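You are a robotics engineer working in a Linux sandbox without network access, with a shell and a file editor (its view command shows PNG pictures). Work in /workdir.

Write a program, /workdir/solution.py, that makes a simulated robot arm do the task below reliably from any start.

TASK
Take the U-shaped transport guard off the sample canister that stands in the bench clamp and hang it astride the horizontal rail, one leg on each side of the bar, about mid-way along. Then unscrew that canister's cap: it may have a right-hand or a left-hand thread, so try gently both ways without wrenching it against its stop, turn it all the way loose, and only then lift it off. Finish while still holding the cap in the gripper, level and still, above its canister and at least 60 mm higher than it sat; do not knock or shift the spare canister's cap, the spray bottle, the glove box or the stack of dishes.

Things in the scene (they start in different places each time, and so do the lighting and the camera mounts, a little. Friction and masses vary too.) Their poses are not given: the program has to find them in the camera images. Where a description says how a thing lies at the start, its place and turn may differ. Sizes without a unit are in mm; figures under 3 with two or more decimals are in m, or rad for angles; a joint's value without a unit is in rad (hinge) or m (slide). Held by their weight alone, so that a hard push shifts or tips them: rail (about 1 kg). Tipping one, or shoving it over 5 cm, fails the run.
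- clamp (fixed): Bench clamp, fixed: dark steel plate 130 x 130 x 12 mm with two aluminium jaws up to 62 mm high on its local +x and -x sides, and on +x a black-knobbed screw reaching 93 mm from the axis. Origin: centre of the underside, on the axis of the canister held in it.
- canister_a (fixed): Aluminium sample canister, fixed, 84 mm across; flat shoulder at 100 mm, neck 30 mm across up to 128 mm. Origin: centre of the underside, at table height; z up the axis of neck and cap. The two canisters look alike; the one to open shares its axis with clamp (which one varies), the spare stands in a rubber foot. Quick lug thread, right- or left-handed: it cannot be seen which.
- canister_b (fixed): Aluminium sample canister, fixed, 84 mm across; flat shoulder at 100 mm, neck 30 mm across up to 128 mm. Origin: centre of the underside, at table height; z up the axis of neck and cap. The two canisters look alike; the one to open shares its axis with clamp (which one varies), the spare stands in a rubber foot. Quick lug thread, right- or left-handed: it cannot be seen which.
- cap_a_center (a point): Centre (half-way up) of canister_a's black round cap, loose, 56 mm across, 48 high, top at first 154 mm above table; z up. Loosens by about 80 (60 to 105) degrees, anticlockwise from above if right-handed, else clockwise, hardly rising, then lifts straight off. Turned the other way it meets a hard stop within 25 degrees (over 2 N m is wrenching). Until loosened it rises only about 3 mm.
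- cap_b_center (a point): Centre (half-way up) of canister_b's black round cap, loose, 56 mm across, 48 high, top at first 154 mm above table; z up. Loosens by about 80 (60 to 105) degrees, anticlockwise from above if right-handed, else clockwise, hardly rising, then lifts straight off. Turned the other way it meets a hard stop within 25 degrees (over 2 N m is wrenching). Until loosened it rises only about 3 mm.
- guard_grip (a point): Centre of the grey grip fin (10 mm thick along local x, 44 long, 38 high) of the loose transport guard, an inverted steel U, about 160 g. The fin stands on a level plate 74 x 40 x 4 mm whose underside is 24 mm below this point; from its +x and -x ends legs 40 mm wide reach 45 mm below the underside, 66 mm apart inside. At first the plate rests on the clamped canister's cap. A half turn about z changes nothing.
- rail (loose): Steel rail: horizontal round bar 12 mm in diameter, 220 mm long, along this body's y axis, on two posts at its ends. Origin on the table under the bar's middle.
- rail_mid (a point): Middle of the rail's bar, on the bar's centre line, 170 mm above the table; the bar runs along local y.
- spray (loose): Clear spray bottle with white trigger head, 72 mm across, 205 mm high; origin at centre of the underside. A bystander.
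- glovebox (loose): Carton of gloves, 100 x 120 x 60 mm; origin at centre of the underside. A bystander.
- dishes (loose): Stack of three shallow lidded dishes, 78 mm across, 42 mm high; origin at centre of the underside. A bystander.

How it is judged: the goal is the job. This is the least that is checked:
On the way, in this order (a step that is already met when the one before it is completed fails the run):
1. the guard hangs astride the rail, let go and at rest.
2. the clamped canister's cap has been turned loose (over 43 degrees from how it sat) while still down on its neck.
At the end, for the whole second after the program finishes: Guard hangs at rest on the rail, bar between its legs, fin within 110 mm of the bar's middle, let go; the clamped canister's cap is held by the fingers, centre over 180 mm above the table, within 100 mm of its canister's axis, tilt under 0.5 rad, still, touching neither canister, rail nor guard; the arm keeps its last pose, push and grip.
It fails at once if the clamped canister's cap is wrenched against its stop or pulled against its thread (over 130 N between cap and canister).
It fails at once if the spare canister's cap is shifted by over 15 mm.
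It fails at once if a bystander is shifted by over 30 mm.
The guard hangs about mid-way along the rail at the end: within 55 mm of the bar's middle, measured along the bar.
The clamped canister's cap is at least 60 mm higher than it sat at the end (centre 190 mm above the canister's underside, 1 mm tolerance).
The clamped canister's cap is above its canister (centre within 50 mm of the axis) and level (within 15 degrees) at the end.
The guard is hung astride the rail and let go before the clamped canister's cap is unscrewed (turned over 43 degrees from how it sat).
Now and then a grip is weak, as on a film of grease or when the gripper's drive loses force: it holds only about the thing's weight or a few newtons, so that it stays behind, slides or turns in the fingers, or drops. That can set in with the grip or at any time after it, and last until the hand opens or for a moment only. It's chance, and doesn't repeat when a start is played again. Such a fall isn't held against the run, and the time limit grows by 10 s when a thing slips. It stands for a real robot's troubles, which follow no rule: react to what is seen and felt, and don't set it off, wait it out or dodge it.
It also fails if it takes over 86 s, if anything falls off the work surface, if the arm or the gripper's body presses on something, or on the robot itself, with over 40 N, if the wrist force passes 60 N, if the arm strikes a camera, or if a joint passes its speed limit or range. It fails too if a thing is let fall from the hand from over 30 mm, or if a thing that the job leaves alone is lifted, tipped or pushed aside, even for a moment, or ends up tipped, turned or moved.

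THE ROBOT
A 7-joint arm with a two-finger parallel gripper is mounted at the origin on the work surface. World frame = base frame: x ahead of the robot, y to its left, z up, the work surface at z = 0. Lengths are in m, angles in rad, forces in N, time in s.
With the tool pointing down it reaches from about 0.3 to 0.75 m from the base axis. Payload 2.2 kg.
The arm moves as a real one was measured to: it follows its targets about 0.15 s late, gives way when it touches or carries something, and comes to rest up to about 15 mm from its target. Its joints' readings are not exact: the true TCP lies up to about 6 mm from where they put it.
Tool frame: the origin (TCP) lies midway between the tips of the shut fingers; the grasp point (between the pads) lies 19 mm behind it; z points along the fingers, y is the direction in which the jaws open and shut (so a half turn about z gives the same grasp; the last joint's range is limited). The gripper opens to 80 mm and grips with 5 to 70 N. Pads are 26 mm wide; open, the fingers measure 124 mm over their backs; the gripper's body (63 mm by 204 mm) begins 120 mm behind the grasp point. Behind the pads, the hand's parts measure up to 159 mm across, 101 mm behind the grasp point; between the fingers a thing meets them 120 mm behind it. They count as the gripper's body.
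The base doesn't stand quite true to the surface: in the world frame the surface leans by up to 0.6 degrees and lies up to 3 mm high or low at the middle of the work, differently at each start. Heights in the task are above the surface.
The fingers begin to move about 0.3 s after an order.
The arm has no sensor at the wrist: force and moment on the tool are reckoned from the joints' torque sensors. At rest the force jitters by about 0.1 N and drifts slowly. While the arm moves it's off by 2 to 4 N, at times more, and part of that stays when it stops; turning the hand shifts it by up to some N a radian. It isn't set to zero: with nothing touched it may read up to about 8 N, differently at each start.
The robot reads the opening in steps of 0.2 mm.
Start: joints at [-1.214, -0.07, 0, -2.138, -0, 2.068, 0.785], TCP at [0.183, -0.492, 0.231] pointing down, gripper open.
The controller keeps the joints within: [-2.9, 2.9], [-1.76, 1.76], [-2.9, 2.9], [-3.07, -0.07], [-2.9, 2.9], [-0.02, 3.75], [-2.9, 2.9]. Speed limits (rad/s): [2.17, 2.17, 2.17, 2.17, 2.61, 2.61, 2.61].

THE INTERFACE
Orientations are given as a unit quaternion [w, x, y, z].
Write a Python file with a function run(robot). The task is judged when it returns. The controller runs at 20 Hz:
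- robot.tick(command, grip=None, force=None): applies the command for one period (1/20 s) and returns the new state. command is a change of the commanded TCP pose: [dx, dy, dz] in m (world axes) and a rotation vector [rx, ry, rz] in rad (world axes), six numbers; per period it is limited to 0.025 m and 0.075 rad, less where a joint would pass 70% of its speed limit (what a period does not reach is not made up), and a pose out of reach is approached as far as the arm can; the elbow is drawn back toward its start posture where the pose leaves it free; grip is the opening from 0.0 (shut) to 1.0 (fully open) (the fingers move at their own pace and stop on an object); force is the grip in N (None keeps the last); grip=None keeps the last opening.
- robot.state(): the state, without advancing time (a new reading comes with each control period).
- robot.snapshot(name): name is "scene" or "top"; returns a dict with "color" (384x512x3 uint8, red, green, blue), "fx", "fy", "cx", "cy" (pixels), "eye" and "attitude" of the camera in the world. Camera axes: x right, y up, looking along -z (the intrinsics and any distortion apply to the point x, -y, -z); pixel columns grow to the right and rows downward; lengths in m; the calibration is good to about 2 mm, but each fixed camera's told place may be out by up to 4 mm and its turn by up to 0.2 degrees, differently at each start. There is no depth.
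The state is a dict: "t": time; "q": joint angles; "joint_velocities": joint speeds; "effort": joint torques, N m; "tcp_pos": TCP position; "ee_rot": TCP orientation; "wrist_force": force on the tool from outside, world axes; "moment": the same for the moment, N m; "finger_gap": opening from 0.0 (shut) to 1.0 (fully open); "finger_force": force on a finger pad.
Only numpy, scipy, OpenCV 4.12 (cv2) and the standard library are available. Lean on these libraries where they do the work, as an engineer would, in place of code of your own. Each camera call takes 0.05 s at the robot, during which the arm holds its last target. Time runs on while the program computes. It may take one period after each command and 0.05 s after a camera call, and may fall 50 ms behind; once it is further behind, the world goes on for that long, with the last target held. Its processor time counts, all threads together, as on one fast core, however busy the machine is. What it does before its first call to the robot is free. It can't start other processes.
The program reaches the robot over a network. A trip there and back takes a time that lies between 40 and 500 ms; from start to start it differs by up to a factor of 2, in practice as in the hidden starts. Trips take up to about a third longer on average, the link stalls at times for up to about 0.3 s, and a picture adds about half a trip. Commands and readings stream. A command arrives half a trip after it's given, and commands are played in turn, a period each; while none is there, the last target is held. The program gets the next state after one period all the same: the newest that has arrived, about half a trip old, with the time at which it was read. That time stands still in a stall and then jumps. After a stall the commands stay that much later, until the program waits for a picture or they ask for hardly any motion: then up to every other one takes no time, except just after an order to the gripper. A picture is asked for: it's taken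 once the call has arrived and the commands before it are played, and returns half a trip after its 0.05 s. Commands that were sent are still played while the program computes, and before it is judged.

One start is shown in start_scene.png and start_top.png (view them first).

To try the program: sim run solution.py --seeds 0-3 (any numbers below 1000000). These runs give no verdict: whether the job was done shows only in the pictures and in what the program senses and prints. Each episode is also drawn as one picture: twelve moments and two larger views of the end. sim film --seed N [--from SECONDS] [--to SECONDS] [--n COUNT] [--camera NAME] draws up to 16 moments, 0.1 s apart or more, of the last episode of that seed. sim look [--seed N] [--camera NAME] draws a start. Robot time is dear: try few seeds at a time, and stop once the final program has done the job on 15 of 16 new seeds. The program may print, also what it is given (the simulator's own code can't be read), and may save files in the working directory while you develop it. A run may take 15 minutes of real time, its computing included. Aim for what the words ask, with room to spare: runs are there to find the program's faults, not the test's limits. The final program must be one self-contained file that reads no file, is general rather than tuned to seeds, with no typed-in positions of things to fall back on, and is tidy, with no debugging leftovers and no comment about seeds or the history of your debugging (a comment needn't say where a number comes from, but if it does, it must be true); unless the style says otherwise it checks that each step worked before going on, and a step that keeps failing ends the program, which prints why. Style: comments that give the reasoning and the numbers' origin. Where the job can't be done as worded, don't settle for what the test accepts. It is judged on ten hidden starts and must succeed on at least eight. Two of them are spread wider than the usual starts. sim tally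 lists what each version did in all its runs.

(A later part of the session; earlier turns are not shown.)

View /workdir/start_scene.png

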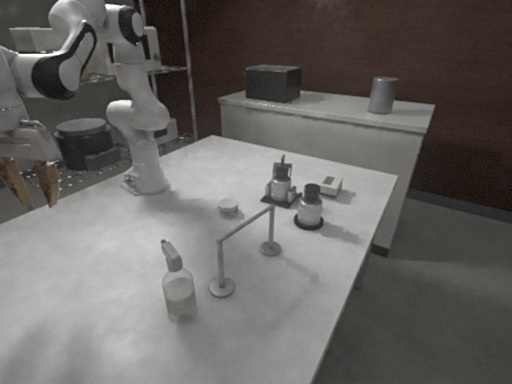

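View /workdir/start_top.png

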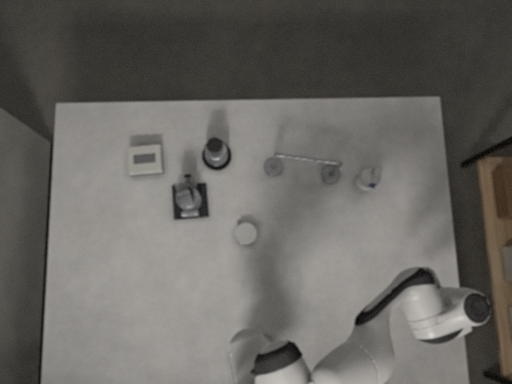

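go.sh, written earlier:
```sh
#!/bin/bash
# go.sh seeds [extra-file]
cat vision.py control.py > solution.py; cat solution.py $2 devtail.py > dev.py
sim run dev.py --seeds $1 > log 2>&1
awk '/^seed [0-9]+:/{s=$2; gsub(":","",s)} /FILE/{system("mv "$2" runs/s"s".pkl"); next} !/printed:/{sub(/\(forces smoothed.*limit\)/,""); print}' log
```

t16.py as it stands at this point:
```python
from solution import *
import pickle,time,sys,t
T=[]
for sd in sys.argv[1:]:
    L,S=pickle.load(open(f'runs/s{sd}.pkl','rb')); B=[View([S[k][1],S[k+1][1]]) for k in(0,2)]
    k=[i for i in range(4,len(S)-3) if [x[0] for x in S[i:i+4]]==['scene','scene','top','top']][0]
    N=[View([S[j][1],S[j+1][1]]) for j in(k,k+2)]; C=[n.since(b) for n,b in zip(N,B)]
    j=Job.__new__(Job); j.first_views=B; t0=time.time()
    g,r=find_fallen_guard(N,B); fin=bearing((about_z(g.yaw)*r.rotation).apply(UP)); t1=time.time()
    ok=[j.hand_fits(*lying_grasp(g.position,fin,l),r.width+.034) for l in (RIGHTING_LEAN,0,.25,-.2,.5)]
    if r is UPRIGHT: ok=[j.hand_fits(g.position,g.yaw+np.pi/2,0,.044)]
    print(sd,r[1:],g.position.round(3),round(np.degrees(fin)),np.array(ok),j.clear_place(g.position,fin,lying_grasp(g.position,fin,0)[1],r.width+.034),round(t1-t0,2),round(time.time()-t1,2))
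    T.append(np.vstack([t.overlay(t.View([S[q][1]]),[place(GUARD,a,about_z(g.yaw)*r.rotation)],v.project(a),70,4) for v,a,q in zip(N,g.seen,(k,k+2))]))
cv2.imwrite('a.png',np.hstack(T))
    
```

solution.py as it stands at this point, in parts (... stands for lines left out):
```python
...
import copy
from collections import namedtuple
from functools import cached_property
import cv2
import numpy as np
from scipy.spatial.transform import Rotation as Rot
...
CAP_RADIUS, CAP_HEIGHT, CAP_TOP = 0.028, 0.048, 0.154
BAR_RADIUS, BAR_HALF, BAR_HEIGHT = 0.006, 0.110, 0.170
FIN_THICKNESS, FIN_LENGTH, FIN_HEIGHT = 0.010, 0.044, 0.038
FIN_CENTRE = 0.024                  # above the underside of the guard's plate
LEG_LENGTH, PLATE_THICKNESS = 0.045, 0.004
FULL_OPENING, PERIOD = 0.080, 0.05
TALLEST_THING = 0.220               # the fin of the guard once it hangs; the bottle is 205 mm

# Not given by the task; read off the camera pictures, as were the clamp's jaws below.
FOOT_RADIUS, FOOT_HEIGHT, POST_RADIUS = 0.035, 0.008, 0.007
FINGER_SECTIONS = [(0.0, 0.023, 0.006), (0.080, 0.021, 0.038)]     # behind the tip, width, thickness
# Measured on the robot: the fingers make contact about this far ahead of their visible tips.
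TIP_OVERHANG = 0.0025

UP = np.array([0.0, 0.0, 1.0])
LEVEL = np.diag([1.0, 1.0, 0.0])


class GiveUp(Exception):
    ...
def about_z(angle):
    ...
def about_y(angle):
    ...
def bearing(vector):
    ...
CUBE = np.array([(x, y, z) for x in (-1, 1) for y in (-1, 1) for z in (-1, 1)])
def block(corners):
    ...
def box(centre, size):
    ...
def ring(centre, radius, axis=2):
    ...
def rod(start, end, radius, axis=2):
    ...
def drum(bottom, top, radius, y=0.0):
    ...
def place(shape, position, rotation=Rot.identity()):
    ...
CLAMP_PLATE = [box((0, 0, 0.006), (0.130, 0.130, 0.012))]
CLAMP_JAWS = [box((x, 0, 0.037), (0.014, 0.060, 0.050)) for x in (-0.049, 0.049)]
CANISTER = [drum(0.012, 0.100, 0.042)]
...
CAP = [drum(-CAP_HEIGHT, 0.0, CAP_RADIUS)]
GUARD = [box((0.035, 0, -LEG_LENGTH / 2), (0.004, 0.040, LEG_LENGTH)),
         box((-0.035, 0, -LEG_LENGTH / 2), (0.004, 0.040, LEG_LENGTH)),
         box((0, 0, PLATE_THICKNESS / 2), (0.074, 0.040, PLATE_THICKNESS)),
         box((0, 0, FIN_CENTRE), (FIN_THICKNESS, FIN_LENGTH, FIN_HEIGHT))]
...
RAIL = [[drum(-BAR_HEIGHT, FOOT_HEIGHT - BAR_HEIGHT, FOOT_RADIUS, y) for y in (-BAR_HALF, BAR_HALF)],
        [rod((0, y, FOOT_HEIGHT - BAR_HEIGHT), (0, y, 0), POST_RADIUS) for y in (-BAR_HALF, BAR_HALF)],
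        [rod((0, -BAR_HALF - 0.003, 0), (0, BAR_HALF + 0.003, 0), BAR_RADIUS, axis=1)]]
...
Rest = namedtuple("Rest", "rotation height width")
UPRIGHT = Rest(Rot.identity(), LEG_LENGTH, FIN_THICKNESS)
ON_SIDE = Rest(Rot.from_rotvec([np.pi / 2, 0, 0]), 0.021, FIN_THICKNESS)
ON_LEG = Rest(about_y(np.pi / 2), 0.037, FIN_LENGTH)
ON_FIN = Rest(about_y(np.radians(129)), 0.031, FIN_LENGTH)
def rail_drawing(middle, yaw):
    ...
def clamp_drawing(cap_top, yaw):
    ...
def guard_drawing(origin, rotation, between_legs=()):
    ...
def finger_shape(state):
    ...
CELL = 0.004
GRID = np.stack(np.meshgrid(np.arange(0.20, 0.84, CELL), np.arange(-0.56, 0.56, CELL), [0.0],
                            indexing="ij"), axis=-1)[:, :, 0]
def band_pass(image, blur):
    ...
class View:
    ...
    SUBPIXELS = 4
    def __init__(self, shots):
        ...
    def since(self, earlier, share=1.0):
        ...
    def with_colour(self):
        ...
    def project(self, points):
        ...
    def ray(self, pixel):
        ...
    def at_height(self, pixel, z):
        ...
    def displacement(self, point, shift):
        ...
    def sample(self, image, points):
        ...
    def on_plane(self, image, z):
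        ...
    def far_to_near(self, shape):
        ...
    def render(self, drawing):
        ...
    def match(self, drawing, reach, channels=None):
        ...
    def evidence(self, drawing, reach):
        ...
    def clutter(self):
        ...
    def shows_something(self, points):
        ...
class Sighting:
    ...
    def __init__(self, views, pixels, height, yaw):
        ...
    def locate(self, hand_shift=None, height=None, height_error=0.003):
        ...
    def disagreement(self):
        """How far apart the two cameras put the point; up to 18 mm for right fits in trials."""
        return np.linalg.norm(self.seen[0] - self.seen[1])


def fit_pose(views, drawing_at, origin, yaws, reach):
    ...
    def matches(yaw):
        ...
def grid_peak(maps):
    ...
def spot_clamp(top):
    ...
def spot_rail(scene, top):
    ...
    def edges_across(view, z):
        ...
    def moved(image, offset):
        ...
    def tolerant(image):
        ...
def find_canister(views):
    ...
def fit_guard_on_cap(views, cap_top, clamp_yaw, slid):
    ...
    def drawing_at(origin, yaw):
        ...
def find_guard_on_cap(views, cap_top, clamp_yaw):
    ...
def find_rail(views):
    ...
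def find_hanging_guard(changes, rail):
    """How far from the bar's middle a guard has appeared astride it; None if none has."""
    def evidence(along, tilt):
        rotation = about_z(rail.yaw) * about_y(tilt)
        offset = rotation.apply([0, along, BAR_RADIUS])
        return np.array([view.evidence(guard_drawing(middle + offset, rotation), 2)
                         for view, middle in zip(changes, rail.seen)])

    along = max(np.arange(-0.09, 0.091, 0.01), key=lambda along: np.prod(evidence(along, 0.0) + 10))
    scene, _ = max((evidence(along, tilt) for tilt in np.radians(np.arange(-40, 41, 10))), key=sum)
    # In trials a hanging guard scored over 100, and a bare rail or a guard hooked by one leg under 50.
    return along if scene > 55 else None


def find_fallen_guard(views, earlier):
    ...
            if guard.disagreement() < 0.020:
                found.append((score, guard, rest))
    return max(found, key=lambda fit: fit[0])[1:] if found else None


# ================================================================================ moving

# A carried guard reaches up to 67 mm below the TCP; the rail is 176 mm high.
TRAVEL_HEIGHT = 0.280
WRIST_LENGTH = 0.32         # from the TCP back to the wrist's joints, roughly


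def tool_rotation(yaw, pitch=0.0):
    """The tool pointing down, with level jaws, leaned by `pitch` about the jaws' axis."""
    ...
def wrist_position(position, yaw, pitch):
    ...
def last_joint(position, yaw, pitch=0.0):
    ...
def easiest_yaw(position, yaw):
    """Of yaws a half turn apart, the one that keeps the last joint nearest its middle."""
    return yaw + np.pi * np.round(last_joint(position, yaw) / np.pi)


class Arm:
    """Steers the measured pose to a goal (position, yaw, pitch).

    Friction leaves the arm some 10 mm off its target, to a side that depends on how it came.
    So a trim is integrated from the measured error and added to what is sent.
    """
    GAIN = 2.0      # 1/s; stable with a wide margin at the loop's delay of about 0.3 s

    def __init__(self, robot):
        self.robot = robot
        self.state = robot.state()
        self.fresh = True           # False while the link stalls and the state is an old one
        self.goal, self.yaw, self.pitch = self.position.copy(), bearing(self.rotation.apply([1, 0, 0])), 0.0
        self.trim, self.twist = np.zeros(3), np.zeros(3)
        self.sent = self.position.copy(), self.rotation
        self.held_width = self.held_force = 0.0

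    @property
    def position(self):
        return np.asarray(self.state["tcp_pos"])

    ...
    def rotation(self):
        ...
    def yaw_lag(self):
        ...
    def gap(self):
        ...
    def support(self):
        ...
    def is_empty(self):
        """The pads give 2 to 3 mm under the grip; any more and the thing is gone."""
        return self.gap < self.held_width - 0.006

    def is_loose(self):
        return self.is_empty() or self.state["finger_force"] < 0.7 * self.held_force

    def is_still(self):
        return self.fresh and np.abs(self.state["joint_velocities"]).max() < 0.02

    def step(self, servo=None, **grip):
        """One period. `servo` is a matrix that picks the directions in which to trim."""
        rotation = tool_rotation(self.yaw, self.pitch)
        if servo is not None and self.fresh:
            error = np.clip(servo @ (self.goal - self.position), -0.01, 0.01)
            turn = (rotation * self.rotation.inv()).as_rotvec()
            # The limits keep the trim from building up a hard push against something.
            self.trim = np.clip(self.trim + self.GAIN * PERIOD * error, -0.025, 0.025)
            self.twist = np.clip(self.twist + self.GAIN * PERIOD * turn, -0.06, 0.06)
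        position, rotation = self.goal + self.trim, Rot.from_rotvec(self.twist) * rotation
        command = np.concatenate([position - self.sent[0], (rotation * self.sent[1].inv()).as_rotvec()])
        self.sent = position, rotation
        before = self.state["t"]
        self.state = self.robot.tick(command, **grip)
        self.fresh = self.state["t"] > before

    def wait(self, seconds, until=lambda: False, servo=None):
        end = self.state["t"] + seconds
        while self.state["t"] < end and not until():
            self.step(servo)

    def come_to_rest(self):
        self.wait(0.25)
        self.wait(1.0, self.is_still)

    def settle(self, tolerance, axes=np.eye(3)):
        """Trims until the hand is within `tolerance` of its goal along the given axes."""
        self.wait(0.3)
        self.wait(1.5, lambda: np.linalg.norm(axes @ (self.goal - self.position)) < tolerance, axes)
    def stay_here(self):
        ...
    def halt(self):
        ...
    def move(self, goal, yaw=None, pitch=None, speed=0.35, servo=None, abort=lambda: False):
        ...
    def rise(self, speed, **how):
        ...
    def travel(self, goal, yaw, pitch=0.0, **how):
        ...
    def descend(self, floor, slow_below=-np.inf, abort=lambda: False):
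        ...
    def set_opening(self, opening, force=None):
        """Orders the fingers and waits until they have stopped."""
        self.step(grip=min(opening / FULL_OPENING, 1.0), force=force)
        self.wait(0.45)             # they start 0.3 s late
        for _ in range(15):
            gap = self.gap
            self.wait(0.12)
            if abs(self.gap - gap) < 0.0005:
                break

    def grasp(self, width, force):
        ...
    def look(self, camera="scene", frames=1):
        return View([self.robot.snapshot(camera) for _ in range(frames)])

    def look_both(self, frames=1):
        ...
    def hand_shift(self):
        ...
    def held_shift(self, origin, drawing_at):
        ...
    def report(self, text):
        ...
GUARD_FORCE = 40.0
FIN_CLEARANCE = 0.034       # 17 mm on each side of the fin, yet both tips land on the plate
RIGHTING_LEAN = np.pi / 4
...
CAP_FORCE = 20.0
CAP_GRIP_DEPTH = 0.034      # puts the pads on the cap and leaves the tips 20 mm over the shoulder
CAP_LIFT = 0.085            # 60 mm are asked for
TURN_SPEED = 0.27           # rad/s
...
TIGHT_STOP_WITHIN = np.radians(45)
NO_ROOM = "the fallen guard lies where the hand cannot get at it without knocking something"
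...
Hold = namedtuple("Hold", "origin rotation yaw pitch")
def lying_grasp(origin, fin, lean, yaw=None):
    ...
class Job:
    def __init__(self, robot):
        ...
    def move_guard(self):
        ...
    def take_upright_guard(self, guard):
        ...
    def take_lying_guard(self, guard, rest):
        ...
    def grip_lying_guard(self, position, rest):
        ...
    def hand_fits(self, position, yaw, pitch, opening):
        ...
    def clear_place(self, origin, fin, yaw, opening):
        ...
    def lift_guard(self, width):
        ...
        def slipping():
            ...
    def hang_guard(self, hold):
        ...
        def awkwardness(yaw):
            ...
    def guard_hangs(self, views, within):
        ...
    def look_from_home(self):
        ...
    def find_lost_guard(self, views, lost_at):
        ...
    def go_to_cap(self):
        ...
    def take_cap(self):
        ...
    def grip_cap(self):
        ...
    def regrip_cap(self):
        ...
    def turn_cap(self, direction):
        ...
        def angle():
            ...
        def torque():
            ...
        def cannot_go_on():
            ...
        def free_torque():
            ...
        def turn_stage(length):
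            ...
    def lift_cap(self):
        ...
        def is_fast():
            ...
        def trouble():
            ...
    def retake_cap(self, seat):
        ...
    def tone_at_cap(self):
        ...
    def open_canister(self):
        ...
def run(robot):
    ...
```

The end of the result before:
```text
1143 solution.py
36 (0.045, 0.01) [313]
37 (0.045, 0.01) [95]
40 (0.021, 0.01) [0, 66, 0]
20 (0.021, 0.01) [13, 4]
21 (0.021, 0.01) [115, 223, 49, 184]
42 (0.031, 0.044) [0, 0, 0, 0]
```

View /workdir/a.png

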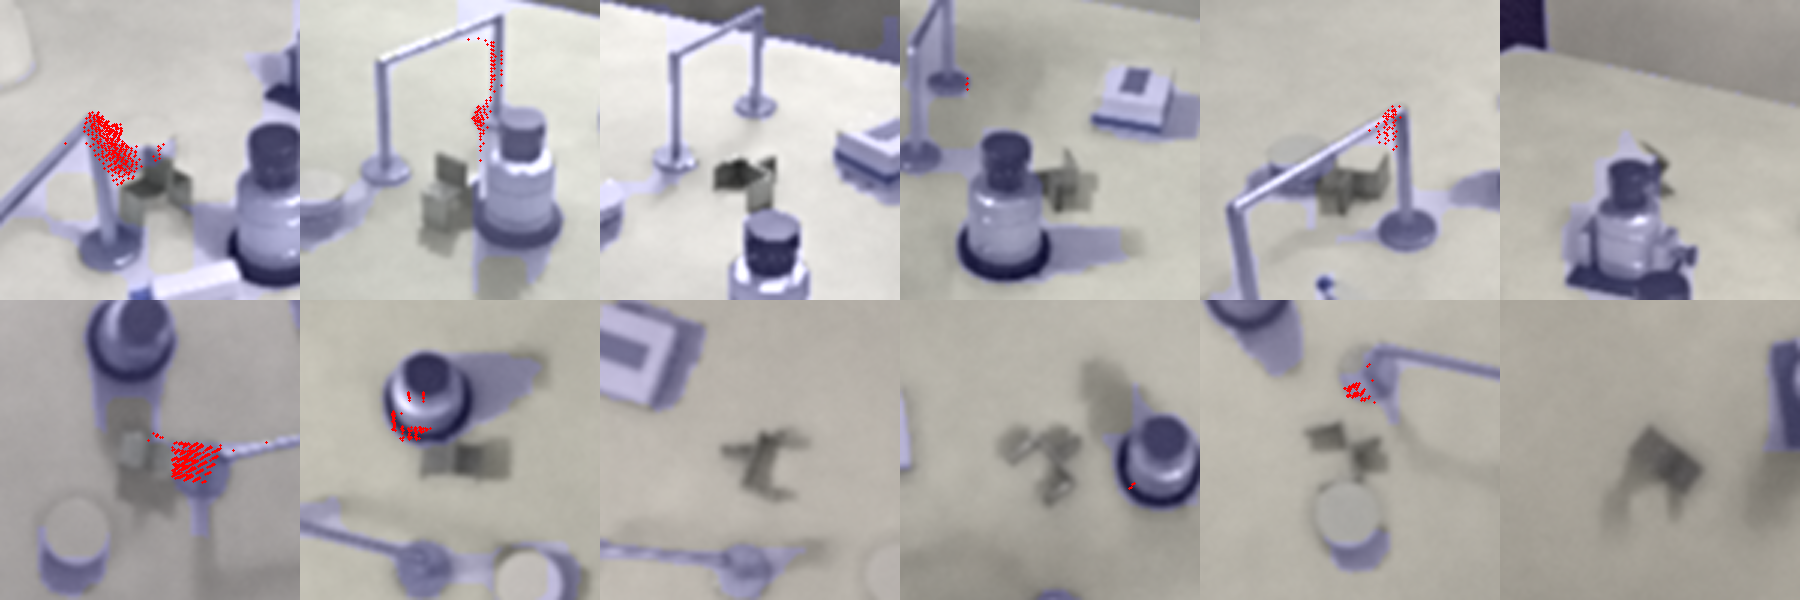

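```bash
cd /workdir; sed -i 's/p+.035\*UP/p+.018*UP/' l2.py; ./go.sh 43 l2.py; grep -n "^def \|^class \|    def " solution.py | awk '{print $2,$3}' | sort | uniq -d; grep -n DEBUG solution.py; sed -n '/^# =* the job/,$p' solution.py
```

```text
seed 43: stopped at 25.02 s: the program stopped with an error, or used up its computing time (25.02 s, 0.46 s of it while the program computed)
  peaks : {'wrist_N': 9.08, 'joint_speed': 0.35}
    Traceback (most recent call last):
      File "/workdir/dev.py", line 1180, in run
        try: _run(spy)
             ~~~~^^^^^
      File "/workdir/dev.py", line 1160, in run
        guard,rest=job.find_lost_guard(views,lost+1); print(rest[1:])
                   ~~~~~~~~~~~~~~~~~~~^^^^^^^^^^^^^^
      File "/workdir/dev.py", line 938, in find_lost_guard
        raise GiveUp("the guard has fallen upside down, and one grasp cannot right it")
    program.GiveUp: the guard has fallen upside down, and one grasp cannot right it
      0.0 s  canister at [0.565 0.049], rail at [ 0.401 -0.293]
    T0 24.3083
seed 43 drawn, picture: /workdir/pics/film_59_43.png
1 run
def __init__(self,
405:    print("DEBUG on cap", round(score / bare, 2), slid, np.degrees(yaw))
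983:        arm.report(f"holding the cap; the hand was {1000 * np.linalg.norm(pulled):.1f} mm off its axis DEBUG {arm.rotation.inv().apply(pulled).round(4)}")
1037:            arm.report(f"DEBUG {np.degrees(angle() - start):.1f} load {load:.2f} rise {rise:.2f}")
1076:        arm.report(f"the cap is up by {1000 * (lift - slide):.0f} mm DEBUG slide {slide:.4f}")
# ================================================================================ the job

GUARD_FORCE = 40.0
FIN_CLEARANCE = 0.034       # 17 mm on each side of the fin, yet both tips land on the plate
RIGHTING_LEAN = np.pi / 4
# With friction of about 1 the pads slip on the cap at 2 * 20 N * 28 mm = 1.1 N m, well
# under the 2 N m that count as wrenching.
CAP_FORCE = 20.0
CAP_GRIP_DEPTH = 0.034      # puts the pads on the cap and leaves the tips 20 mm over the shoulder
CAP_LIFT = 0.085            # 60 mm are asked for
TURN_SPEED = 0.27           # rad/s
# The tight stop is within 25 degrees and the cap is loose after 60 at the least.
TIGHT_STOP_WITHIN = np.radians(45)

NO_ROOM = "the fallen guard lies where the hand cannot get at it without knocking something"

# How the guard sits in the hand: its pose in the tool's frame, and the tool's yaw against
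# the rail and its pitch when the guard is upright and astride.
Hold = namedtuple("Hold", "origin rotation yaw pitch")


def lying_grasp(origin, fin, lean, yaw=None):
    """The tool's pose on a lying guard whose fin points along the bearing `fin`."""
    position = origin + about_z(fin).apply([0.023, 0, -0.005])      # just past the fin's middle
    if yaw is None:
        yaw = easiest_yaw(position, fin)
    return position, yaw, -lean * np.sign(np.cos(yaw - fin))


class Job:
    def __init__(self, robot):
        self.arm = arm = Arm(robot)
        self.home = arm.goal.copy(), arm.yaw
        for _ in range(3):
            self.first_views = arm.look_both(frames=2)
            self.canister, self.clamp_yaw = find_canister(self.first_views)
            self.rail = find_rail(self.first_views)
            if max(self.canister.disagreement(), self.rail.disagreement()) < 0.035:
                break
        else:
            raise GiveUp("the two cameras do not agree on where the clamp and the rail are")
        self.table = 0.0        # the table's height as the arm reads it; set by touch
        arm.report(f"canister at {self.canister.position[:2].round(3)}, rail at {self.rail.position[:2].round(3)}")

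    # ---------------------------------------------------------------------------- guard

    def move_guard(self):
        """Ends with the guard seen hanging still on the rail, and the hand above the cap."""
        guard, rest = self.canister, UPRIGHT
        for _ in range(4):
            hold = self.take_upright_guard(guard) if rest is UPRIGHT else self.take_lying_guard(guard, rest)
            if hold and self.hang_guard(hold):
                self.go_to_cap()
                if self.guard_hangs(self.arm.look_both(), within=BAR_HALF):
                    return
            self.arm.report("the guard is neither in the hand nor on the rail; looking for it")
            lost_at = self.arm.position
            views = self.look_from_home()
            if self.guard_hangs(views, within=0.045):     # it may have dropped right onto the bar
                self.go_to_cap()
                return
            guard, rest = self.find_lost_guard(views, lost_at)
        raise GiveUp("the guard could not be hung in four tries")

    def take_upright_guard(self, guard):
        """Sets the fingertips down on the plate, which fixes the height, and grips the fin."""
        arm = self.arm
        tips = PLATE_THICKNESS + TIP_OVERHANG
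        arm.step(grip=(FIN_THICKNESS + FIN_CLEARANCE) / FULL_OPENING)
        arm.travel(guard.position + 0.070 * UP, easiest_yaw(guard.position, guard.yaw + np.pi / 2))
        target = guard.locate(arm.hand_shift()) + tips * UP
        arm.move(target + 0.055 * UP)
        arm.settle(0.004, LEVEL)
        if not arm.descend(target[2] - 0.030, target[2] + 0.006) or arm.position[2] > target[2] + 0.018:
            return None
        self.table = arm.position[2] - tips - guard.height
        if not self.lift_guard(FIN_THICKNESS):
            return None
        return Hold(tips * UP, tool_rotation(np.pi / 2).inv(), np.pi / 2, 0.0)

    def take_lying_guard(self, guard, rest):
        """Grips the level fin with the tool leaning 45 degrees; leaning as far the other way rights it.

        Where there is no room to lean, the guard is first taken from above to a clear place.
        """
        arm = self.arm
        opening = rest.width + FIN_CLEARANCE
        fin = bearing((about_z(guard.yaw) * rest.rotation).apply(UP))
        for lean in (RIGHTING_LEAN, 0.0, 0.25, -0.2, 0.5):
            position, yaw, pitch = lying_grasp(guard.position, fin, lean)
            if self.hand_fits(position, yaw, pitch, opening):
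                break
        else:
            raise GiveUp(NO_ROOM)
        arm.step(grip=opening / FULL_OPENING)
        arm.travel(position + 0.060 * UP, yaw, pitch)
        origin = guard.locate(arm.hand_shift(), rest.height + self.table)
        position = position + origin - guard.position
        arm.move(position + 0.045 * UP)
        if not self.grip_lying_guard(position, rest):
            return None
        if lean != RIGHTING_LEAN:
            origin, turn = self.clear_place(origin, fin, yaw, opening)
            fin, yaw = fin + turn, yaw + turn
            position, _, _ = lying_grasp(origin, fin, lean)
            if not arm.travel(position + 0.025 * UP, yaw, pitch, abort=arm.is_empty):
                return None
            arm.descend(position[2] - 0.020, position[2] + 0.005, arm.is_empty)
            arm.set_opening(opening)
            # The open fingers lean over about the fin without leaving it.
            position, _, pitch = lying_grasp(origin, fin, RIGHTING_LEAN, yaw)
            arm.move(position + 0.008 * UP, yaw, pitch)
            if not self.grip_lying_guard(position, rest):
                return None
        fin_at_rest = bearing(rest.rotation.apply(UP))
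        to_tool = tool_rotation(yaw, pitch).inv()
        return Hold(to_tool.apply(origin - position), to_tool * about_z(fin - fin_at_rest) * rest.rotation,
                    np.pi / 2 if rest is ON_SIDE else 0.0, -pitch)

    def grip_lying_guard(self, position, rest):
        arm = self.arm
        arm.settle(0.003, LEVEL)
        if arm.descend(position[2], position[2] + 0.004) and arm.position[2] > position[2] + 0.008:
            return False
        arm.settle(0.004)
        return self.lift_guard(rest.width)

    def hand_fits(self, position, yaw, pitch, opening):
        """Whether the hand can come straight down to a pose.

        A point counts as taken if both of the first pictures show something there.
        """
        # Distance behind the tips, and half sizes with 5 to 10 mm to spare: fingers, body, wrist.
        sections = ([(back, 0.018, opening / 2 + 0.011 + 0.4 * min(back, 0.08)) for back in np.arange(0.02, 0.13, 0.02)]
                    + [(back, 0.042, 0.112) for back in np.arange(0.13, 0.23, 0.02)]
                    + [(back, 0.065, 0.065) for back in np.arange(0.23, 0.39, 0.02)])
        if not 0.28 < np.hypot(*wrist_position(position, yaw, pitch)[:2]) < 0.70:
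            return False
        backs, half_x, half_y = np.array(sections).T[..., None]
        x, y = np.mgrid[-1:1:5j, -1:1:15j].reshape(2, -1)
        hand = np.stack(np.broadcast_arrays(x * half_x, y * half_y, -backs), axis=-1).reshape(-1, 3)
        hand = position + tool_rotation(yaw, pitch).apply(hand)
        swept = np.vstack([hand + height * UP for height in np.arange(0, TALLEST_THING, 0.015)])
        swept = swept[swept[:, 2] < TALLEST_THING]
        taken = np.logical_and(*[view.shows_something(swept) for view in self.first_views])
        return taken.sum() < 10         # a few points are noise

    def clear_place(self, origin, fin, yaw, opening):
        """The nearest place, and turn, at which the lying guard leaves room for the leaning hand."""
        spots = GRID[::10, ::10].reshape(-1, 3) + origin[2] * UP
        reach = np.hypot(spots[:, 0], spots[:, 1])
        spots = spots[(reach > 0.36) & (reach < 0.62)]
        around = np.vstack([ring(0.0, radius) for radius in (0.02, 0.04, 0.06, 0.075)])
        for spot in sorted(spots, key=lambda spot: np.linalg.norm(spot - origin)):
            if self.first_views[1].shows_something(spot + around).any():
                continue
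            for turn in sorted(np.radians(np.arange(-150, 151, 30)), key=abs):
                poses = [lying_grasp(spot, fin + turn, lean, yaw + turn) for lean in (RIGHTING_LEAN, 0.4, 0.0)]
                if all(abs(last_joint(*pose)) < 2.2 and self.hand_fits(*pose, opening) for pose in poses):
                    return spot, turn
        raise GiveUp("there is no clear place on the table at which to right the fallen guard")

    def lift_guard(self, width):
        """Grips the fin and lifts. If the grip weakens early on, the guard is taken again."""
        arm = self.arm
        start = arm.position[2]

        def slipping():
            # Up to 25 mm the legs are still well down over the cap, so the way back is sure.
            return arm.is_loose() and arm.position[2] < start + 0.025

        for _ in range(3):
            if not arm.grasp(width, GUARD_FORCE):
                return False
            # Gently until the legs are clear, as they may rub on the cap.
            if arm.move(arm.goal + 0.055 * UP, speed=0.06, servo=LEVEL, abort=slipping):
                arm.rise(0.25)
                return not arm.is_empty()
            arm.report("the guard is slipping; taking it again")
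            arm.halt()
            if arm.is_empty():      # the shut tips are on the fin's top edge, or just above it
                arm.move([*arm.goal[:2], start + 0.050], servo=LEVEL)
            else:
                arm.descend(start - 0.005, start + 0.030, arm.is_empty)
            arm.set_opening(width + FIN_CLEARANCE)
            arm.descend(start - 0.005, start + 0.006)
            if arm.position[2] > start + 0.012:
                return False
        return False

    def hang_guard(self, hold):
        """Lowers the guard until its plate bears on the bar, centred, and lets go."""
        arm, rail = self.arm, self.rail

        def awkwardness(yaw):
            reach = np.hypot(*wrist_position(rail.position, yaw, hold.pitch)[:2])
            joint = abs(last_joint(rail.position, yaw, hold.pitch))
            return joint + 10 * abs(reach - 0.5) + 100 * (joint > 2.5)

        yaw = min(rail.yaw + hold.yaw + np.pi * np.arange(-2, 3), key=awkwardness)
        # From the bar's centre line to the TCP, once the guard hangs.
        offset = BAR_RADIUS * UP - tool_rotation(yaw, hold.pitch).apply(hold.origin)
        above = [*(rail.position + offset)[:2], TRAVEL_HEIGHT]
        if not arm.travel(above, yaw, hold.pitch, speed=0.28, abort=arm.is_empty):
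            return False
        arm.come_to_rest()
        shift = arm.held_shift(arm.position + arm.rotation.apply(hold.origin),
                               lambda origin: guard_drawing(origin, arm.rotation * hold.rotation))
        # The guard may have slid in the fingers, so until it touches the height is not trusted.
        target = rail.locate(shift, BAR_HEIGHT + self.table, 0.005) + offset
        arm.move(target + 0.065 * UP)       # the legs are still 20 mm over the bar
        arm.settle(0.004, LEVEL)
        for _ in range(3):
            if not arm.descend(target[2] - 0.030, target[2] + 0.008, arm.is_empty):
                return False
            if arm.position[2] > target[2] + 0.035:
                raise GiveUp("a leg of the guard, not its plate, has come down on something")
            target = rail.locate(shift, arm.position[2] - offset[2], 0.001) + offset
            miss = (target - arm.position) @ about_z(rail.yaw).apply([1, 0, 0])
            arm.report(f"the guard rests on the bar, {1000 * miss:.1f} mm off its centre")
            if abs(miss) < 0.004:           # any more and it would hang badly askew
                break
            arm.move(arm.goal + 0.018 * UP)
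            arm.move(target + 0.018 * UP)
            arm.settle(0.002, LEVEL)
        else:
            raise GiveUp("the guard could not be centred on the bar")
        arm.set_opening(arm.held_width + FIN_CLEARANCE)
        arm.rise(0.15)
        return True

    def guard_hangs(self, views, within):
        """Whether the guard is seen astride the rail; if so, waits until it is at rest."""
        arm, rail = self.arm, self.rail
        along = find_hanging_guard([now.since(then) for now, then in zip(views, self.first_views)], rail)
        if along is None:
            return False
        if abs(along) > within:
            raise GiveUp("the guard has fallen astride the rail far from its middle")
        rotation = about_z(rail.yaw)
        drawing = guard_drawing(rail.seen[0] + rotation.apply([0, along, BAR_RADIUS]), rotation)
        earlier = views[0]
        for _ in range(20):
            now = arm.look()
            if now.since(earlier).evidence(drawing, 2) < 5:     # noise alone gives under 1
                arm.report(f"the guard hangs still, {1000 * abs(along):.0f} mm from the bar's middle")
                return True
            earlier = now
            arm.wait(0.15)
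        raise GiveUp("the guard does not come to rest on the rail")

    def look_from_home(self):
        """At its start pose the arm hides nothing and casts the shadows of the first pictures."""
        self.arm.set_opening(self.arm.held_width + FIN_CLEARANCE)
        self.arm.travel(*self.home, speed=0.45)
        self.arm.come_to_rest()
        return self.arm.look_both(frames=2)

    def find_lost_guard(self, views, lost_at):
        if np.linalg.norm(LEVEL @ (lost_at - self.canister.position)) < 0.12:
            guard = find_guard_on_cap(views, self.canister.position, self.clamp_yaw)
            if guard:
                return guard, UPRIGHT
        fallen = find_fallen_guard(views, self.first_views)
        if fallen is None:
            raise GiveUp("the guard has fallen and is not to be seen lying on the table")
        guard, rest = fallen
        if rest is ON_FIN:
            raise GiveUp("the guard has fallen upside down, and one grasp cannot right it")
        if rest is UPRIGHT and not self.hand_fits(guard.position, guard.yaw + np.pi / 2, 0.0, rest.width + FIN_CLEARANCE):
            raise GiveUp(NO_ROOM)
        self.rail = find_rail(views)        # the falling guard may have nudged it
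        self.arm.report(f"the guard lies on the table at {guard.position[:2].round(3)}")
        return guard, rest

    # ---------------------------------------------------------------------------- cap

    def go_to_cap(self):
        """Brings the open hand above the cap, and measures it there."""
        arm, canister = self.arm, self.canister
        # The scene camera is least sure along its line of sight. Jaws that close along that
        # line centre themselves, so they are turned to it as far as is possible while the
        # last joint keeps 140 degrees of travel either way.
        yaw = easiest_yaw(canister.position, bearing(canister.rays[0][1]) + np.pi / 2)
        joint = last_joint(canister.position, yaw)
        self.cap_yaw = yaw + joint - np.clip(joint, -0.25, 0.25)
        arm.step(grip=1.0)
        arm.travel([*canister.position[:2], CAP_TOP + self.table + 0.050], self.cap_yaw)
        self.cap_shift = arm.hand_shift()
        self.cap_top = canister.locate(self.cap_shift, CAP_TOP + self.table, 0.002)

    def take_cap(self):
        """Comes down round the cap and grips it. If a tip lands on it, tries a little to each side."""
        arm = self.arm
        jaws = tool_rotation(arm.yaw).apply([0, 1, 0])
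        for aside in (0.0, 0.008, -0.008):
            arm.move(self.cap_top + aside * jaws + 0.020 * UP)
            arm.settle(0.003, LEVEL)
            if not arm.descend(self.cap_top[2] - CAP_GRIP_DEPTH):
                arm.settle(0.002)
                return self.grip_cap()
            arm.move(arm.goal + 0.020 * UP)
        raise GiveUp("the fingers keep landing on top of the cap")

    def grip_cap(self):
        arm = self.arm
        before = arm.position
        if not arm.grasp(2 * CAP_RADIUS, CAP_FORCE):
            raise GiveUp("no firm grip on the cap")
        # Closing has pulled the hand onto the cap's axis; the target follows, to ease the side load.
        pulled = LEVEL @ (arm.position - before)
        arm.goal = arm.goal + pulled
        arm.wait(0.3)
        arm.report(f"holding the cap; the hand was {1000 * np.linalg.norm(pulled):.1f} mm off its axis DEBUG {arm.rotation.inv().apply(pulled).round(4)}")

    def regrip_cap(self):
        """Lets go, winds the wrist back to its middle and grips again."""
        self.arm.set_opening(FULL_OPENING)
        self.arm.move(self.arm.goal, self.cap_yaw)
        self.arm.settle(0.002)
        self.grip_cap()

    def turn_cap(self, direction):
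        """Turns the cap (+1 is anticlockwise). Returns the angle, and whether a stop ended it.

        The torque reading wanders by up to 0.5 N m, about as much as a gentle push on a stop.
        So the turn goes in stages, and each halt also measures how far the hand stays behind
        its target: that lag has little noise, and grows by 0.03 rad for each N m.
        """
        arm = self.arm

        def angle():
            return -direction * arm.state["q"][6]

        def torque():
            return -direction * arm.state["moment"][2]

        def cannot_go_on():
            return angle() > 2.72 or arm.is_loose()     # the joint's range ends at 2.9

        def free_torque():
            return np.median(torques[-30:-5] or torques[0])

        def turn_stage(length):
            """Ends early if the torque rises or the joint slows, as both do at a stop."""
            end, steady = direction * arm.yaw + length, 0
            while direction * arm.yaw < end and not cannot_go_on():
                if arm.fresh:           # never run ahead of a stalled link
                    arm.yaw += direction * TURN_SPEED * PERIOD
                arm.step()
                steady = steady + 1 if arm.fresh else 0
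                if arm.fresh:
                    torques.append(torque())
                slowed = steady > 12 and -direction * arm.state["joint_velocities"][6] < 0.85 * TURN_SPEED
                if slowed or torque() - free_torque() > 0.35:
                    break
            arm.yaw -= direction * 0.025        # the target runs some 0.07 rad ahead of the joint

        start = angle()
        free_lag = None                 # that of friction alone, from the first, short stage
        for _ in range(20):
            torques = [torque()]
            turn_stage(0.11 if free_lag is None else 0.9)
            failed = cannot_go_on()
            arm.wait(0.55)
            lag, rise = direction * arm.yaw_lag, torque() - free_torque()
            load = 0.7 * rise if free_lag is None else 0.6 * (lag - free_lag) / 0.03 + 0.4 * rise
            arm.report(f"DEBUG {np.degrees(angle() - start):.1f} load {load:.2f} rise {rise:.2f}")
            stopped = load > 0.42       # N m; in trials under 0.3 when free and over 0.5 at a stop
            if stopped or failed:
                break
            # It may creep a little, but a stop that is only just touched must not pass for friction.
            free_lag = lag if free_lag is None else min(lag, free_lag + 0.004)
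        turned = angle() - start
        if stopped:
            arm.move(arm.goal, arm.yaw - direction * 0.19)      # unloads the stop and leaves it by some 5 degrees
            arm.wait(0.4)
        arm.report(f"turned {direction * np.degrees(turned):+.0f} degrees, " + ("to a stop" if stopped else "but slipping"))
        return turned, stopped

    def lift_cap(self):
        """Returns "off" if the cap is held high enough, else "fast" or "slipped"."""
        arm = self.arm
        arm.stay_here()
        seat, rest = arm.goal.copy(), arm.support

        def is_fast():
            return rest - arm.support > 16      # a loose cap comes off with about 8 N

        def trouble():
            # Once the cap is nearly off its 22 mm of neck, going back is no safer than going on.
            return is_fast() or (arm.is_loose() and arm.position[2] < seat[2] + 0.015)

        if not (arm.move(seat + 0.035 * UP, speed=0.035, servo=LEVEL, abort=trouble)
                and arm.move(seat + CAP_LIFT * UP, speed=0.10, servo=LEVEL, abort=trouble)):
            if is_fast():
                arm.move(seat)
                return "fast"
            arm.halt()
            return "slipped"
        arm.come_to_rest()
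        lift = arm.position[2] - seat[2]
        shift = arm.held_shift(arm.position + (self.cap_top[2] - seat[2]) * UP, lambda top: [place(CAP, top)])
        # A slide shows foreshortened, as the camera looks down.
        slide = (self.cap_shift - shift)[2] / (1 - self.canister.rays[0][1][2] ** 2)
        arm.step()
        arm.report(f"the cap is up by {1000 * (lift - slide):.0f} mm DEBUG slide {slide:.4f}")
        return "off" if lift - slide > 0.065 and not arm.is_loose() else "slipped"

    def retake_cap(self, seat):
        """Sets a slipping cap back on its neck, or sees that it is there, and grips it again."""
        arm = self.arm
        arm.report("the cap has slipped; taking it again")
        self.cap_top[:2] = seat[:2]
        if not arm.is_empty():
            arm.settle(0.002)
            arm.descend(seat[2], seat[2] + 0.045, arm.is_empty)
        dropped = arm.is_empty()
        arm.set_opening(FULL_OPENING)
        if not dropped and not arm.descend(seat[2]):
            arm.settle(0.002)
            return self.grip_cap()
        arm.move(self.cap_top + 0.050 * UP, speed=0.15, servo=LEVEL)
        arm.come_to_rest()
        # With the black cap gone that place was lighter by 0.35 or more in trials.
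        if self.tone_at_cap() > self.cap_tone + 0.22:
            raise GiveUp("the cap has fallen off its canister")
        self.take_cap()

    def tone_at_cap(self):
        """The brightness where the scene camera would see the seated cap, above the neck."""
        scene = self.arm.look()
        toward = about_z(bearing(-self.canister.rays[0][1]))
        patch = np.array([toward.apply([(CAP_RADIUS, y, -z) for y in np.linspace(-0.02, 0.02, 9)])
                          for z in np.linspace(0.004, 0.020, 5)])
        return np.median(scene.sample(scene.tone, self.canister.seen[0] + patch))

    def open_canister(self):
        """Turns the cap to the stop at the loose end of its thread, and lifts it off."""
        arm = self.arm
        self.cap_tone = self.tone_at_cap()
        self.take_cap()
        direction, travel, loose = 1, 0.0, False
        for _ in range(10):
            if not loose:
                turned, stopped = self.turn_cap(direction)
                travel += turned
                if not stopped:
                    self.regrip_cap()
                    continue
                if travel < TIGHT_STOP_WITHIN:
                    direction, travel = -direction, 0.0
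                    continue
            seat = arm.position
            outcome = self.lift_cap()
            if outcome == "off":
                return
            loose = outcome == "slipped"
            if loose:
                self.retake_cap(seat)
            else:
                # Slipping fingers can make the tight stop look far away. With the count
                # cleared, meeting that stop again reverses the direction.
                arm.report("the cap is still fast")
                travel = 0.0
        raise GiveUp("the cap did not come off in ten tries")


def run(robot):
    try:
        job = Job(robot)
        job.move_guard()
        job.open_canister()
        job.arm.report("done: the guard is on the rail and the cap is held above its canister")
    except GiveUp as reason:
        print(f"Giving up: {reason}.")
```

```bash
cd /workdir; OPENBLAS_NUM_THREADS=1 python3 t16.py 42 43 39; cat > t19.py <<'E'
import pickle,sys
src=open('solution.py').read().replace("    scene, _ = max(","    scene, _ = EV[:] = max("); EV=[]; exec(src)
for sd in [5,6,7,8,9,10,11,12,13,14,15,16,31,32,33,34,35,37,41]:
    L,S=pickle.load(open(f'runs/s{sd}.pkl','rb')); B=[View([S[k][1],S[k+1][1]]) for k in(0,2)]; rail=find_rail(B)
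    k=[i for i in range(4,len(S)) if S[i][0]=='top'][-1]; N=[View([S[j][1]]) for j in(k-1,k)]
    a=find_hanging_guard([n.since(b) for n,b in zip(N,B)],rail); print(sd,round(a,3),np.round(EV),round(rail.disagreement(),3),round(find_canister(B)[0].disagreement(),3))
E
OPENBLAS_NUM_THREADS=1 python3 t19.py
```

View /workdir/a.png

```text
42 (0.031, 0.044) [0.38  0.28  0.031] 51 [False  True  True  True  True] (array([0.36      , 0.28      , 0.03146638]), np.float64(-0.5235987755982988)) 1.72 0.01
43 (0.031, 0.044) [0.387 0.063 0.032] 89 [ True  True  True  True  True] (array([0.4       , 0.08      , 0.03193715]), np.float64(0.0)) 0.89 0.01
39 (0.031, 0.044) [0.486 0.104 0.029] -25 [False False False False False] (array([0.4       , 0.16      , 0.02898133]), np.float64(2.0943951023931953)) 0.88 0.02
5 -0.0 [295.  66.] 0.001 0.014
6 -0.0 [192.  71.] 0.009 0.006
7 -0.0 [110. 107.] 0.013 0.003
8 -0.0 [118.  77.] 0.009 0.011
9 0.01 [256.  62.] 0.015 0.004
10 -0.0 [219.  78.] 0.006 0.007
11 -0.0 [267.  43.] 0.008 0.013
12 -0.0 [92. 41.] 0.018 0.009
13 -0.0 [237. 143.] 0.016 0.006
14 0.02 [ 71. 140.] 0.003 0.004
15 0.01 [172.  35.] 0.015 0.005
16 -0.0 [207.  35.] 0.007 0.011
31 0.01 [167.  37.] 0.014 0.01
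32 -0.0 [132.  10.] 0.007 0.005
33 0.01 [231.  43.] 0.003 0.004
34 -0.0 [116.  18.] 0.004 0.006
35 -0.0 [145. 124.] 0.008 0.005
37 -0.0 [247. 152.] 0.019 0.008
41 0.01 [ 82. 171.] 0.007 0.006
```

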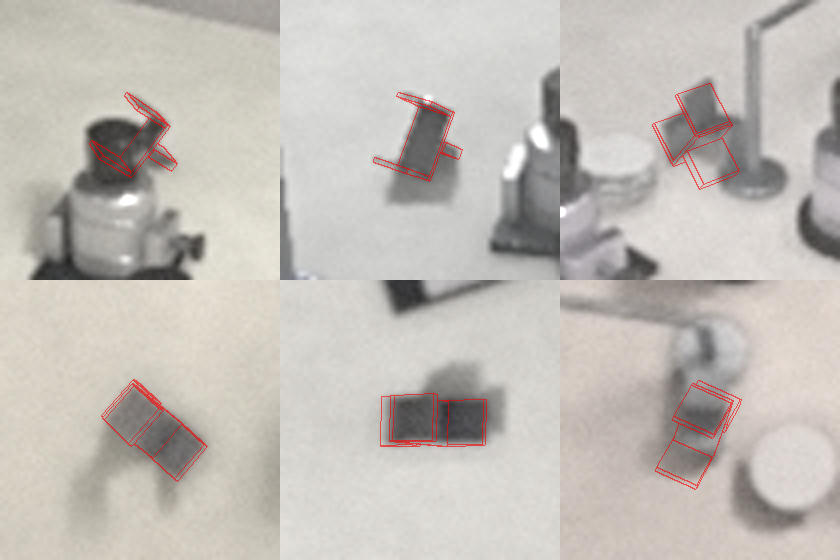

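```bash
cd /workdir; python3 - <<'E'
import re
s=open('/workdir/solution.py').read()
def rep(a,b):
    global s
    assert a in s,a
    s=s.replace(a,b)
rep('''    print("DEBUG on cap", round(score / bare, 2), slid, np.degrees(yaw))
    if score < 1.1 * bare:''','''    if score < 1.1 * bare:      # the ratio was over 1.2 with the guard and under 1 without, in trials''')
rep(' DEBUG {arm.rotation.inv().apply(pulled).round(4)}','')
rep('''            arm.report(f"DEBUG {np.degrees(angle() - start):.1f} load {load:.2f} rise {rise:.2f}")\n''','')
rep(' DEBUG slide {slide:.4f}','')
# stall-proof waits
rep('''        self.fresh = True           # False while the link stalls and the state is an old one
''','''        self.steady = 1             # periods since the link last stalled
''')
rep('''    @property
    def position(self):''','''    @property
    def fresh(self):
        """False while the link stalls and the state is an old one."""
        return self.steady > 0

    @property
    def position(self):''')
rep('''        self.fresh = self.state["t"] > before''','''        self.steady = self.steady + 1 if self.state["t"] > before else 0''')
rep('''    def is_still(self):
        return self.fresh and np.abs(self.state["joint_velocities"]).max() < 0.02

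''','')
rep('''    def come_to_rest(self):
        self.wait(0.25)
        self.wait(1.0, self.is_still)''','''    def come_to_rest(self, seconds=0.3):
        """Waits that long, and longer if the joints still move or a stall has held up commands."""
        self.wait(seconds)
        self.wait(1.5, lambda: self.steady * PERIOD >= seconds and np.abs(self.state["joint_velocities"]).max() < 0.02)''')
rep('''        self.step(grip=min(opening / FULL_OPENING, 1.0), force=force)
        self.wait(0.45)             # they start 0.3 s late
''','''        start = self.gap
        self.step(grip=min(opening / FULL_OPENING, 1.0), force=force)
        if abs(opening - start) > 0.002:        # they start 0.3 s late, or later after a stall
            self.wait(1.2, lambda: abs(self.gap - start) > 0.001)
''')
rep('''        return View([self.robot.snapshot(camera) for _ in range(frames)])''','''        shots = [self.robot.snapshot(camera) for _ in range(frames)]
        self.state = self.robot.state()
        return View(shots)''')
rep('''            end, steady = direction * arm.yaw + length, 0
''','''            end = direction * arm.yaw + length
''')
rep('''                steady = steady + 1 if arm.fresh else 0
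''','')
rep('''                slowed = steady > 12 and -direction * arm.state["joint_velocities"][6] < 0.85 * TURN_SPEED
''','''                up_to_speed = min(arm.steady, len(torques)) > 12
                slowed = up_to_speed and -direction * arm.state["joint_velocities"][6] < 0.85 * TURN_SPEED
''')
rep("            arm.wait(0.55)\n","            arm.come_to_rest(0.55)\n")
rep("            arm.wait(0.4)\n","            arm.come_to_rest()\n")
rep('''        for _ in range(3):
            self.set_opening(0.0, force)''','''        for _ in range(4):
            self.set_opening(0.0, force)''')
# hang check
rep('''    """How far from the bar's middle a guard has appeared astride it; None if none has."""''','''    """The scene camera's evidence that a guard has appeared astride the bar, and where along it."""''')
rep('''    # In trials a hanging guard scored over 100, and a bare rail or a guard hooked by one leg under 50.
    return along if scene > 55 else None''','''    return scene, along''')
rep('''    def guard_hangs(self, views, within):''','''    def guard_hangs(self, views, placed):''')
rep('''        along = find_hanging_guard([now.since(then) for now, then in zip(views, self.first_views)], rail)
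        if along is None:
            return False
        if abs(along) > within:''','''        evidence, along = find_hanging_guard([now.since(then) for now, then in zip(views, self.first_views)], rail)
        # In trials a hanging guard scored over 70, a bare rail under 30, and a guard that
        # had fallen and caught by one leg 46.
        if evidence < (35 if placed else 60):
            return False
        if not placed and abs(along) > 0.045:''')
rep("within=BAR_HALF","placed=True"); rep("within=0.045","placed=False")
rep('''            if not arm.descend(target[2] - 0.030, target[2] + 0.008, arm.is_empty):
                return False
            if arm.position[2] > target[2] + 0.035:
                raise GiveUp("a leg of the guard, not its plate, has come down on something")''','''            borne = arm.descend(target[2] - 0.030, target[2] + 0.008, arm.is_empty)
            if arm.is_empty():
                return False
            if not borne or arm.position[2] > target[2] + 0.035:
                raise GiveUp("the guard's plate does not come down on the bar")''')
rep("up to 18 mm for right fits in trials","under 20 mm for right fits in trials")
rep("# Measured on the robot: the fingers","# Estimated from trials: the fingers")
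rep('''# With friction of about 1 the pads slip on the cap at 2 * 20 N * 28 mm = 1.1 N m, well
# under the 2 N m that count as wrenching.''','''# A light grip is a safety clutch: with a friction of 1 the pads would slip at
# 2 * 20 N * 28 mm = 1.1 N m, well under the 2 N m that count as wrenching.''')
rep("reaches up to 67 mm","reaches up to 70 mm"); rep("# a loose cap comes off with about 8 N","# N; a loose cap takes about half of that")
rep('''set by touch
''','''set by touch
        self.cap_top = self.cap_yaw = self.cap_shift = self.cap_tone = None     # measured once the cap is bare
''')
rep('''        if rest is UPRIGHT and not self.hand_fits(guard.position, guard.yaw + np.pi / 2, 0.0, rest.width + FIN_CLEARANCE):''','''        opening = rest.width + FIN_CLEARANCE
        if rest is UPRIGHT and not self.hand_fits(guard.position, guard.yaw + np.pi / 2, 0.0, opening):''')
rep('''        # Distance behind the tips, and half sizes with 5 to 10 mm to spare: fingers, body, wrist.
        sections = ([(back, 0.018, opening / 2 + 0.011 + 0.4 * min(back, 0.08)) for back in np.arange(0.02, 0.13, 0.02)]
''','''        # Distance behind the tips, and half sizes with 5 to 10 mm to spare: fingers, body, wrist.
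        finger = opening / 2 + 0.011
        sections = ([(back, 0.018, finger + 0.4 * min(back, 0.08)) for back in np.arange(0.02, 0.13, 0.02)]
''')
rep('''        arm.report(f"turned {direction * np.degrees(turned):+.0f} degrees, " + ("to a stop" if stopped else "but slipping"))''','''        ending = f"to a stop, met with {load:.1f} N m" if stopped else "but the grip is slipping"
        arm.report(f"turned {direction * np.degrees(turned):+.0f} degrees, {ending}")''')
rep('''        arm.settle(0.004)
        return self.lift''','''        arm.settle(0.004)
        return self.lift''')
rep('''    def grip_lying_guard(self, position, rest):
''','''    def grip_lying_guard(self, position, rest):
        """Comes down round the fin, unless the fingers land on something, and lifts."""
''')
rep('''    def find_lost_guard(self, views, lost_at):
''','''    def find_lost_guard(self, views, lost_at):
        """The guard, back on the cap or on the table, and how it rests."""
''')
open('/workdir/solution.py','w').write(s)
E
awk 'length>120' solution.py; python3 - <<'E'
from solution import *
for rest in (ON_SIDE,ON_LEG):
  for gy in (0.3,2.5,-1.9):
    G=about_z(gy)*rest.rotation; fin=bearing(G.apply(UP)); o=np.array([.45,.1,rest.height]); p,y,pi=lying_grasp(o,fin,RIGHTING_LEAN)
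    T=tool_rotation(y,pi).inv(); hr=T*about_z(fin-bearing(rest.rotation.apply(UP)))*rest.rotation
    H=tool_rotation(np.pi/2 if rest is ON_SIDE else 0,-pi); print(np.round((H*hr).as_rotvec(),2),np.round(-H.apply(T.apply(o-p)),3))
E
sim run solution.py --seeds 100-107 | grep -v "drawn\|printed" | sed 's/(forces.*limit)//'
```

```text
[ 0.  0. -0.] [-0.    -0.005  0.023]
[-0.   -0.    3.14] [0.    0.005 0.023]
[-0. -0. -0.] [-0.    -0.005  0.023]
[-0. -0.  0.] [0.005 0.    0.023]
[-0. -0.  0.] [0.005 0.    0.023]
[ 0.   -0.    3.14] [-0.005 -0.     0.023]
seed 100: ran (68.77 s, 1.54 s of it while the program computed)
  peaks : {'wrist_N': 8.08, 'joint_speed': 0.57}
      0.6 s  canister at [0.56 0.22], rail at [ 0.557 -0.199]
     22.5 s  the guard rests on the bar, -4.2 mm off its centre
     25.7 s  the guard rests on the bar, 0.7 mm off its centre
     32.9 s  the guard hangs still, 0 mm from the bar's middle
     36.9 s  holding the cap; the hand was 4.2 mm off its axis
     54.6 s  turned +176 degrees, but the grip is slipping
     61.7 s  holding the cap; the hand was 1.9 mm off its axis
     64.5 s  turned +6 degrees, to a stop, met with 1.0 N m
     67.4 s  the cap is up by 86 mm
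     67.4 s  done: the guard is on the rail and the cap is held above its canister
seed 101: ran (80.77 s, 0.8 s of it while the program computed)
  peaks : {'wrist_N': 22.68, 'joint_speed': 0.41}
      0.5 s  canister at [ 0.409 -0.114], rail at [0.52  0.287]
     21.8 s  the guard rests on the bar, 3.5 mm off its centre
     29.2 s  the guard hangs still, 10 mm from the bar's middle
     33.4 s  holding the cap; the hand was 1.0 mm off its axis
     45.6 s  turned +147 degrees, but the grip is slipping
     53.2 s  holding the cap; the hand was 0.5 mm off its axis
     56.3 s  turned +7 degrees, to a stop, met with 1.2 N m
     57.5 s  the cap is still fast
     60.3 s  turned +6 degrees, to a stop, met with 1.0 N m
     76.5 s  turned -132 degrees, to a stop, met with 1.0 N m
     79.4 s  the cap is up by 87 mm
     79.4 s  done: the guard is on the rail and the cap is held above its canister
seed 102: ran (55.83 s, 0.8 s of it while the program computed)
  peaks : {'wrist_N': 8.48, 'joint_speed': 0.45}
      0.5 s  canister at [0.424 0.223], rail at [ 0.489 -0.13 ]
     22.7 s  the guard rests on the bar, -1.0 mm off its centre
     29.7 s  the guard hangs still, 0 mm from the bar's middle
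     35.2 s  holding the cap; the hand was 0.0 mm off its axis
     38.8 s  turned +21 degrees, to a stop, met with 0.6 N m
     51.6 s  turned -128 degrees, to a stop, met with 1.1 N m
     54.5 s  the cap is up by 87 mm
     54.5 s  done: the guard is on the rail and the cap is held above its canister
seed 103: ran (39.47 s, 0.65 s of it while the program computed)
  peaks : {'wrist_N': 13.86, 'joint_speed': 0.3}
      0.5 s  canister at [ 0.616 -0.248], rail at [0.372 0.26 ]
     23.3 s  the guard rests on the bar, -0.8 mm off its centre
     31.1 s  the guard hangs still, 0 mm from the bar's middle
    Giving up: the fingers keep landing on top of the cap.
seed 104: ran (52.25 s, 0.83 s of it while the program computed)
  peaks : {'wrist_N': 7.08, 'joint_speed': 0.36}
      0.4 s  canister at [0.607 0.338], rail at [ 0.441 -0.206]
     22.8 s  the guard rests on the bar, -0.6 mm off its centre
     30.8 s  the guard hangs still, 0 mm from the bar's middle
     35.7 s  holding the cap; the hand was 0.8 mm off its axis
     48.0 s  turned +125 degrees, to a stop, met with 0.9 N m
     50.9 s  the cap is up by 85 mm
     50.9 s  done: the guard is on the rail and the cap is held above its canister
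seed 105: ran (57.76 s, 0.72 s of it while the program computed)
  peaks : {'wrist_N': 8.12, 'joint_speed': 0.35}
      0.5 s  canister at [0.535 0.327], rail at [ 0.591 -0.228]
     23.6 s  the guard rests on the bar, 2.0 mm off its centre
     31.6 s  the guard hangs still, 0 mm from the bar's middle
     36.8 s  holding the cap; the hand was 0.2 mm off its axis
     39.8 s  turned +13 degrees, to a stop, met with 0.6 N m
     53.5 s  turned -128 degrees, to a stop, met with 1.0 N m
     56.4 s  the cap is up by 89 mm
     56.4 s  done: the guard is on the rail and the cap is held above its canister
seed 106: ran (56.24 s, 1.12 s of it while the program computed)
  peaks : {'wrist_N': 12.27, 'joint_speed': 0.3}
      0.5 s  canister at [ 0.525 -0.222], rail at [0.527 0.16 ]
     10.7 s  the grip is weak; gripping again
     24.1 s  the guard rests on the bar, -0.2 mm off its centre
     31.2 s  the guard hangs still, 0 mm from the bar's middle
     35.4 s  holding the cap; the hand was 5.4 mm off its axis
     39.2 s  turned +20 degrees, to a stop, met with 0.8 N m
     51.8 s  turned -130 degrees, to a stop, met with 1.1 N m
     54.9 s  the cap is up by 83 mm
     54.9 s  done: the guard is on the rail and the cap is held above its canister
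seed 107: ran (53.34 s, 1.04 s of it while the program computed)
  peaks : {'wrist_N': 11.28, 'joint_speed': 0.61}
      0.5 s  canister at [0.502 0.126], rail at [ 0.439 -0.158]
     12.9 s  the grip is weak; gripping again
     24.0 s  the guard rests on the bar, 0.1 mm off its centre
     30.9 s  the guard hangs still, 0 mm from the bar's middle
     35.6 s  holding the cap; the hand was 7.5 mm off its axis
     49.1 s  turned +130 degrees, to a stop, met with 0.8 N m
     52.0 s  the cap is up by 83 mm
     52.0 s  done: the guard is on the rail and the cap is held above its canister
8 run
```

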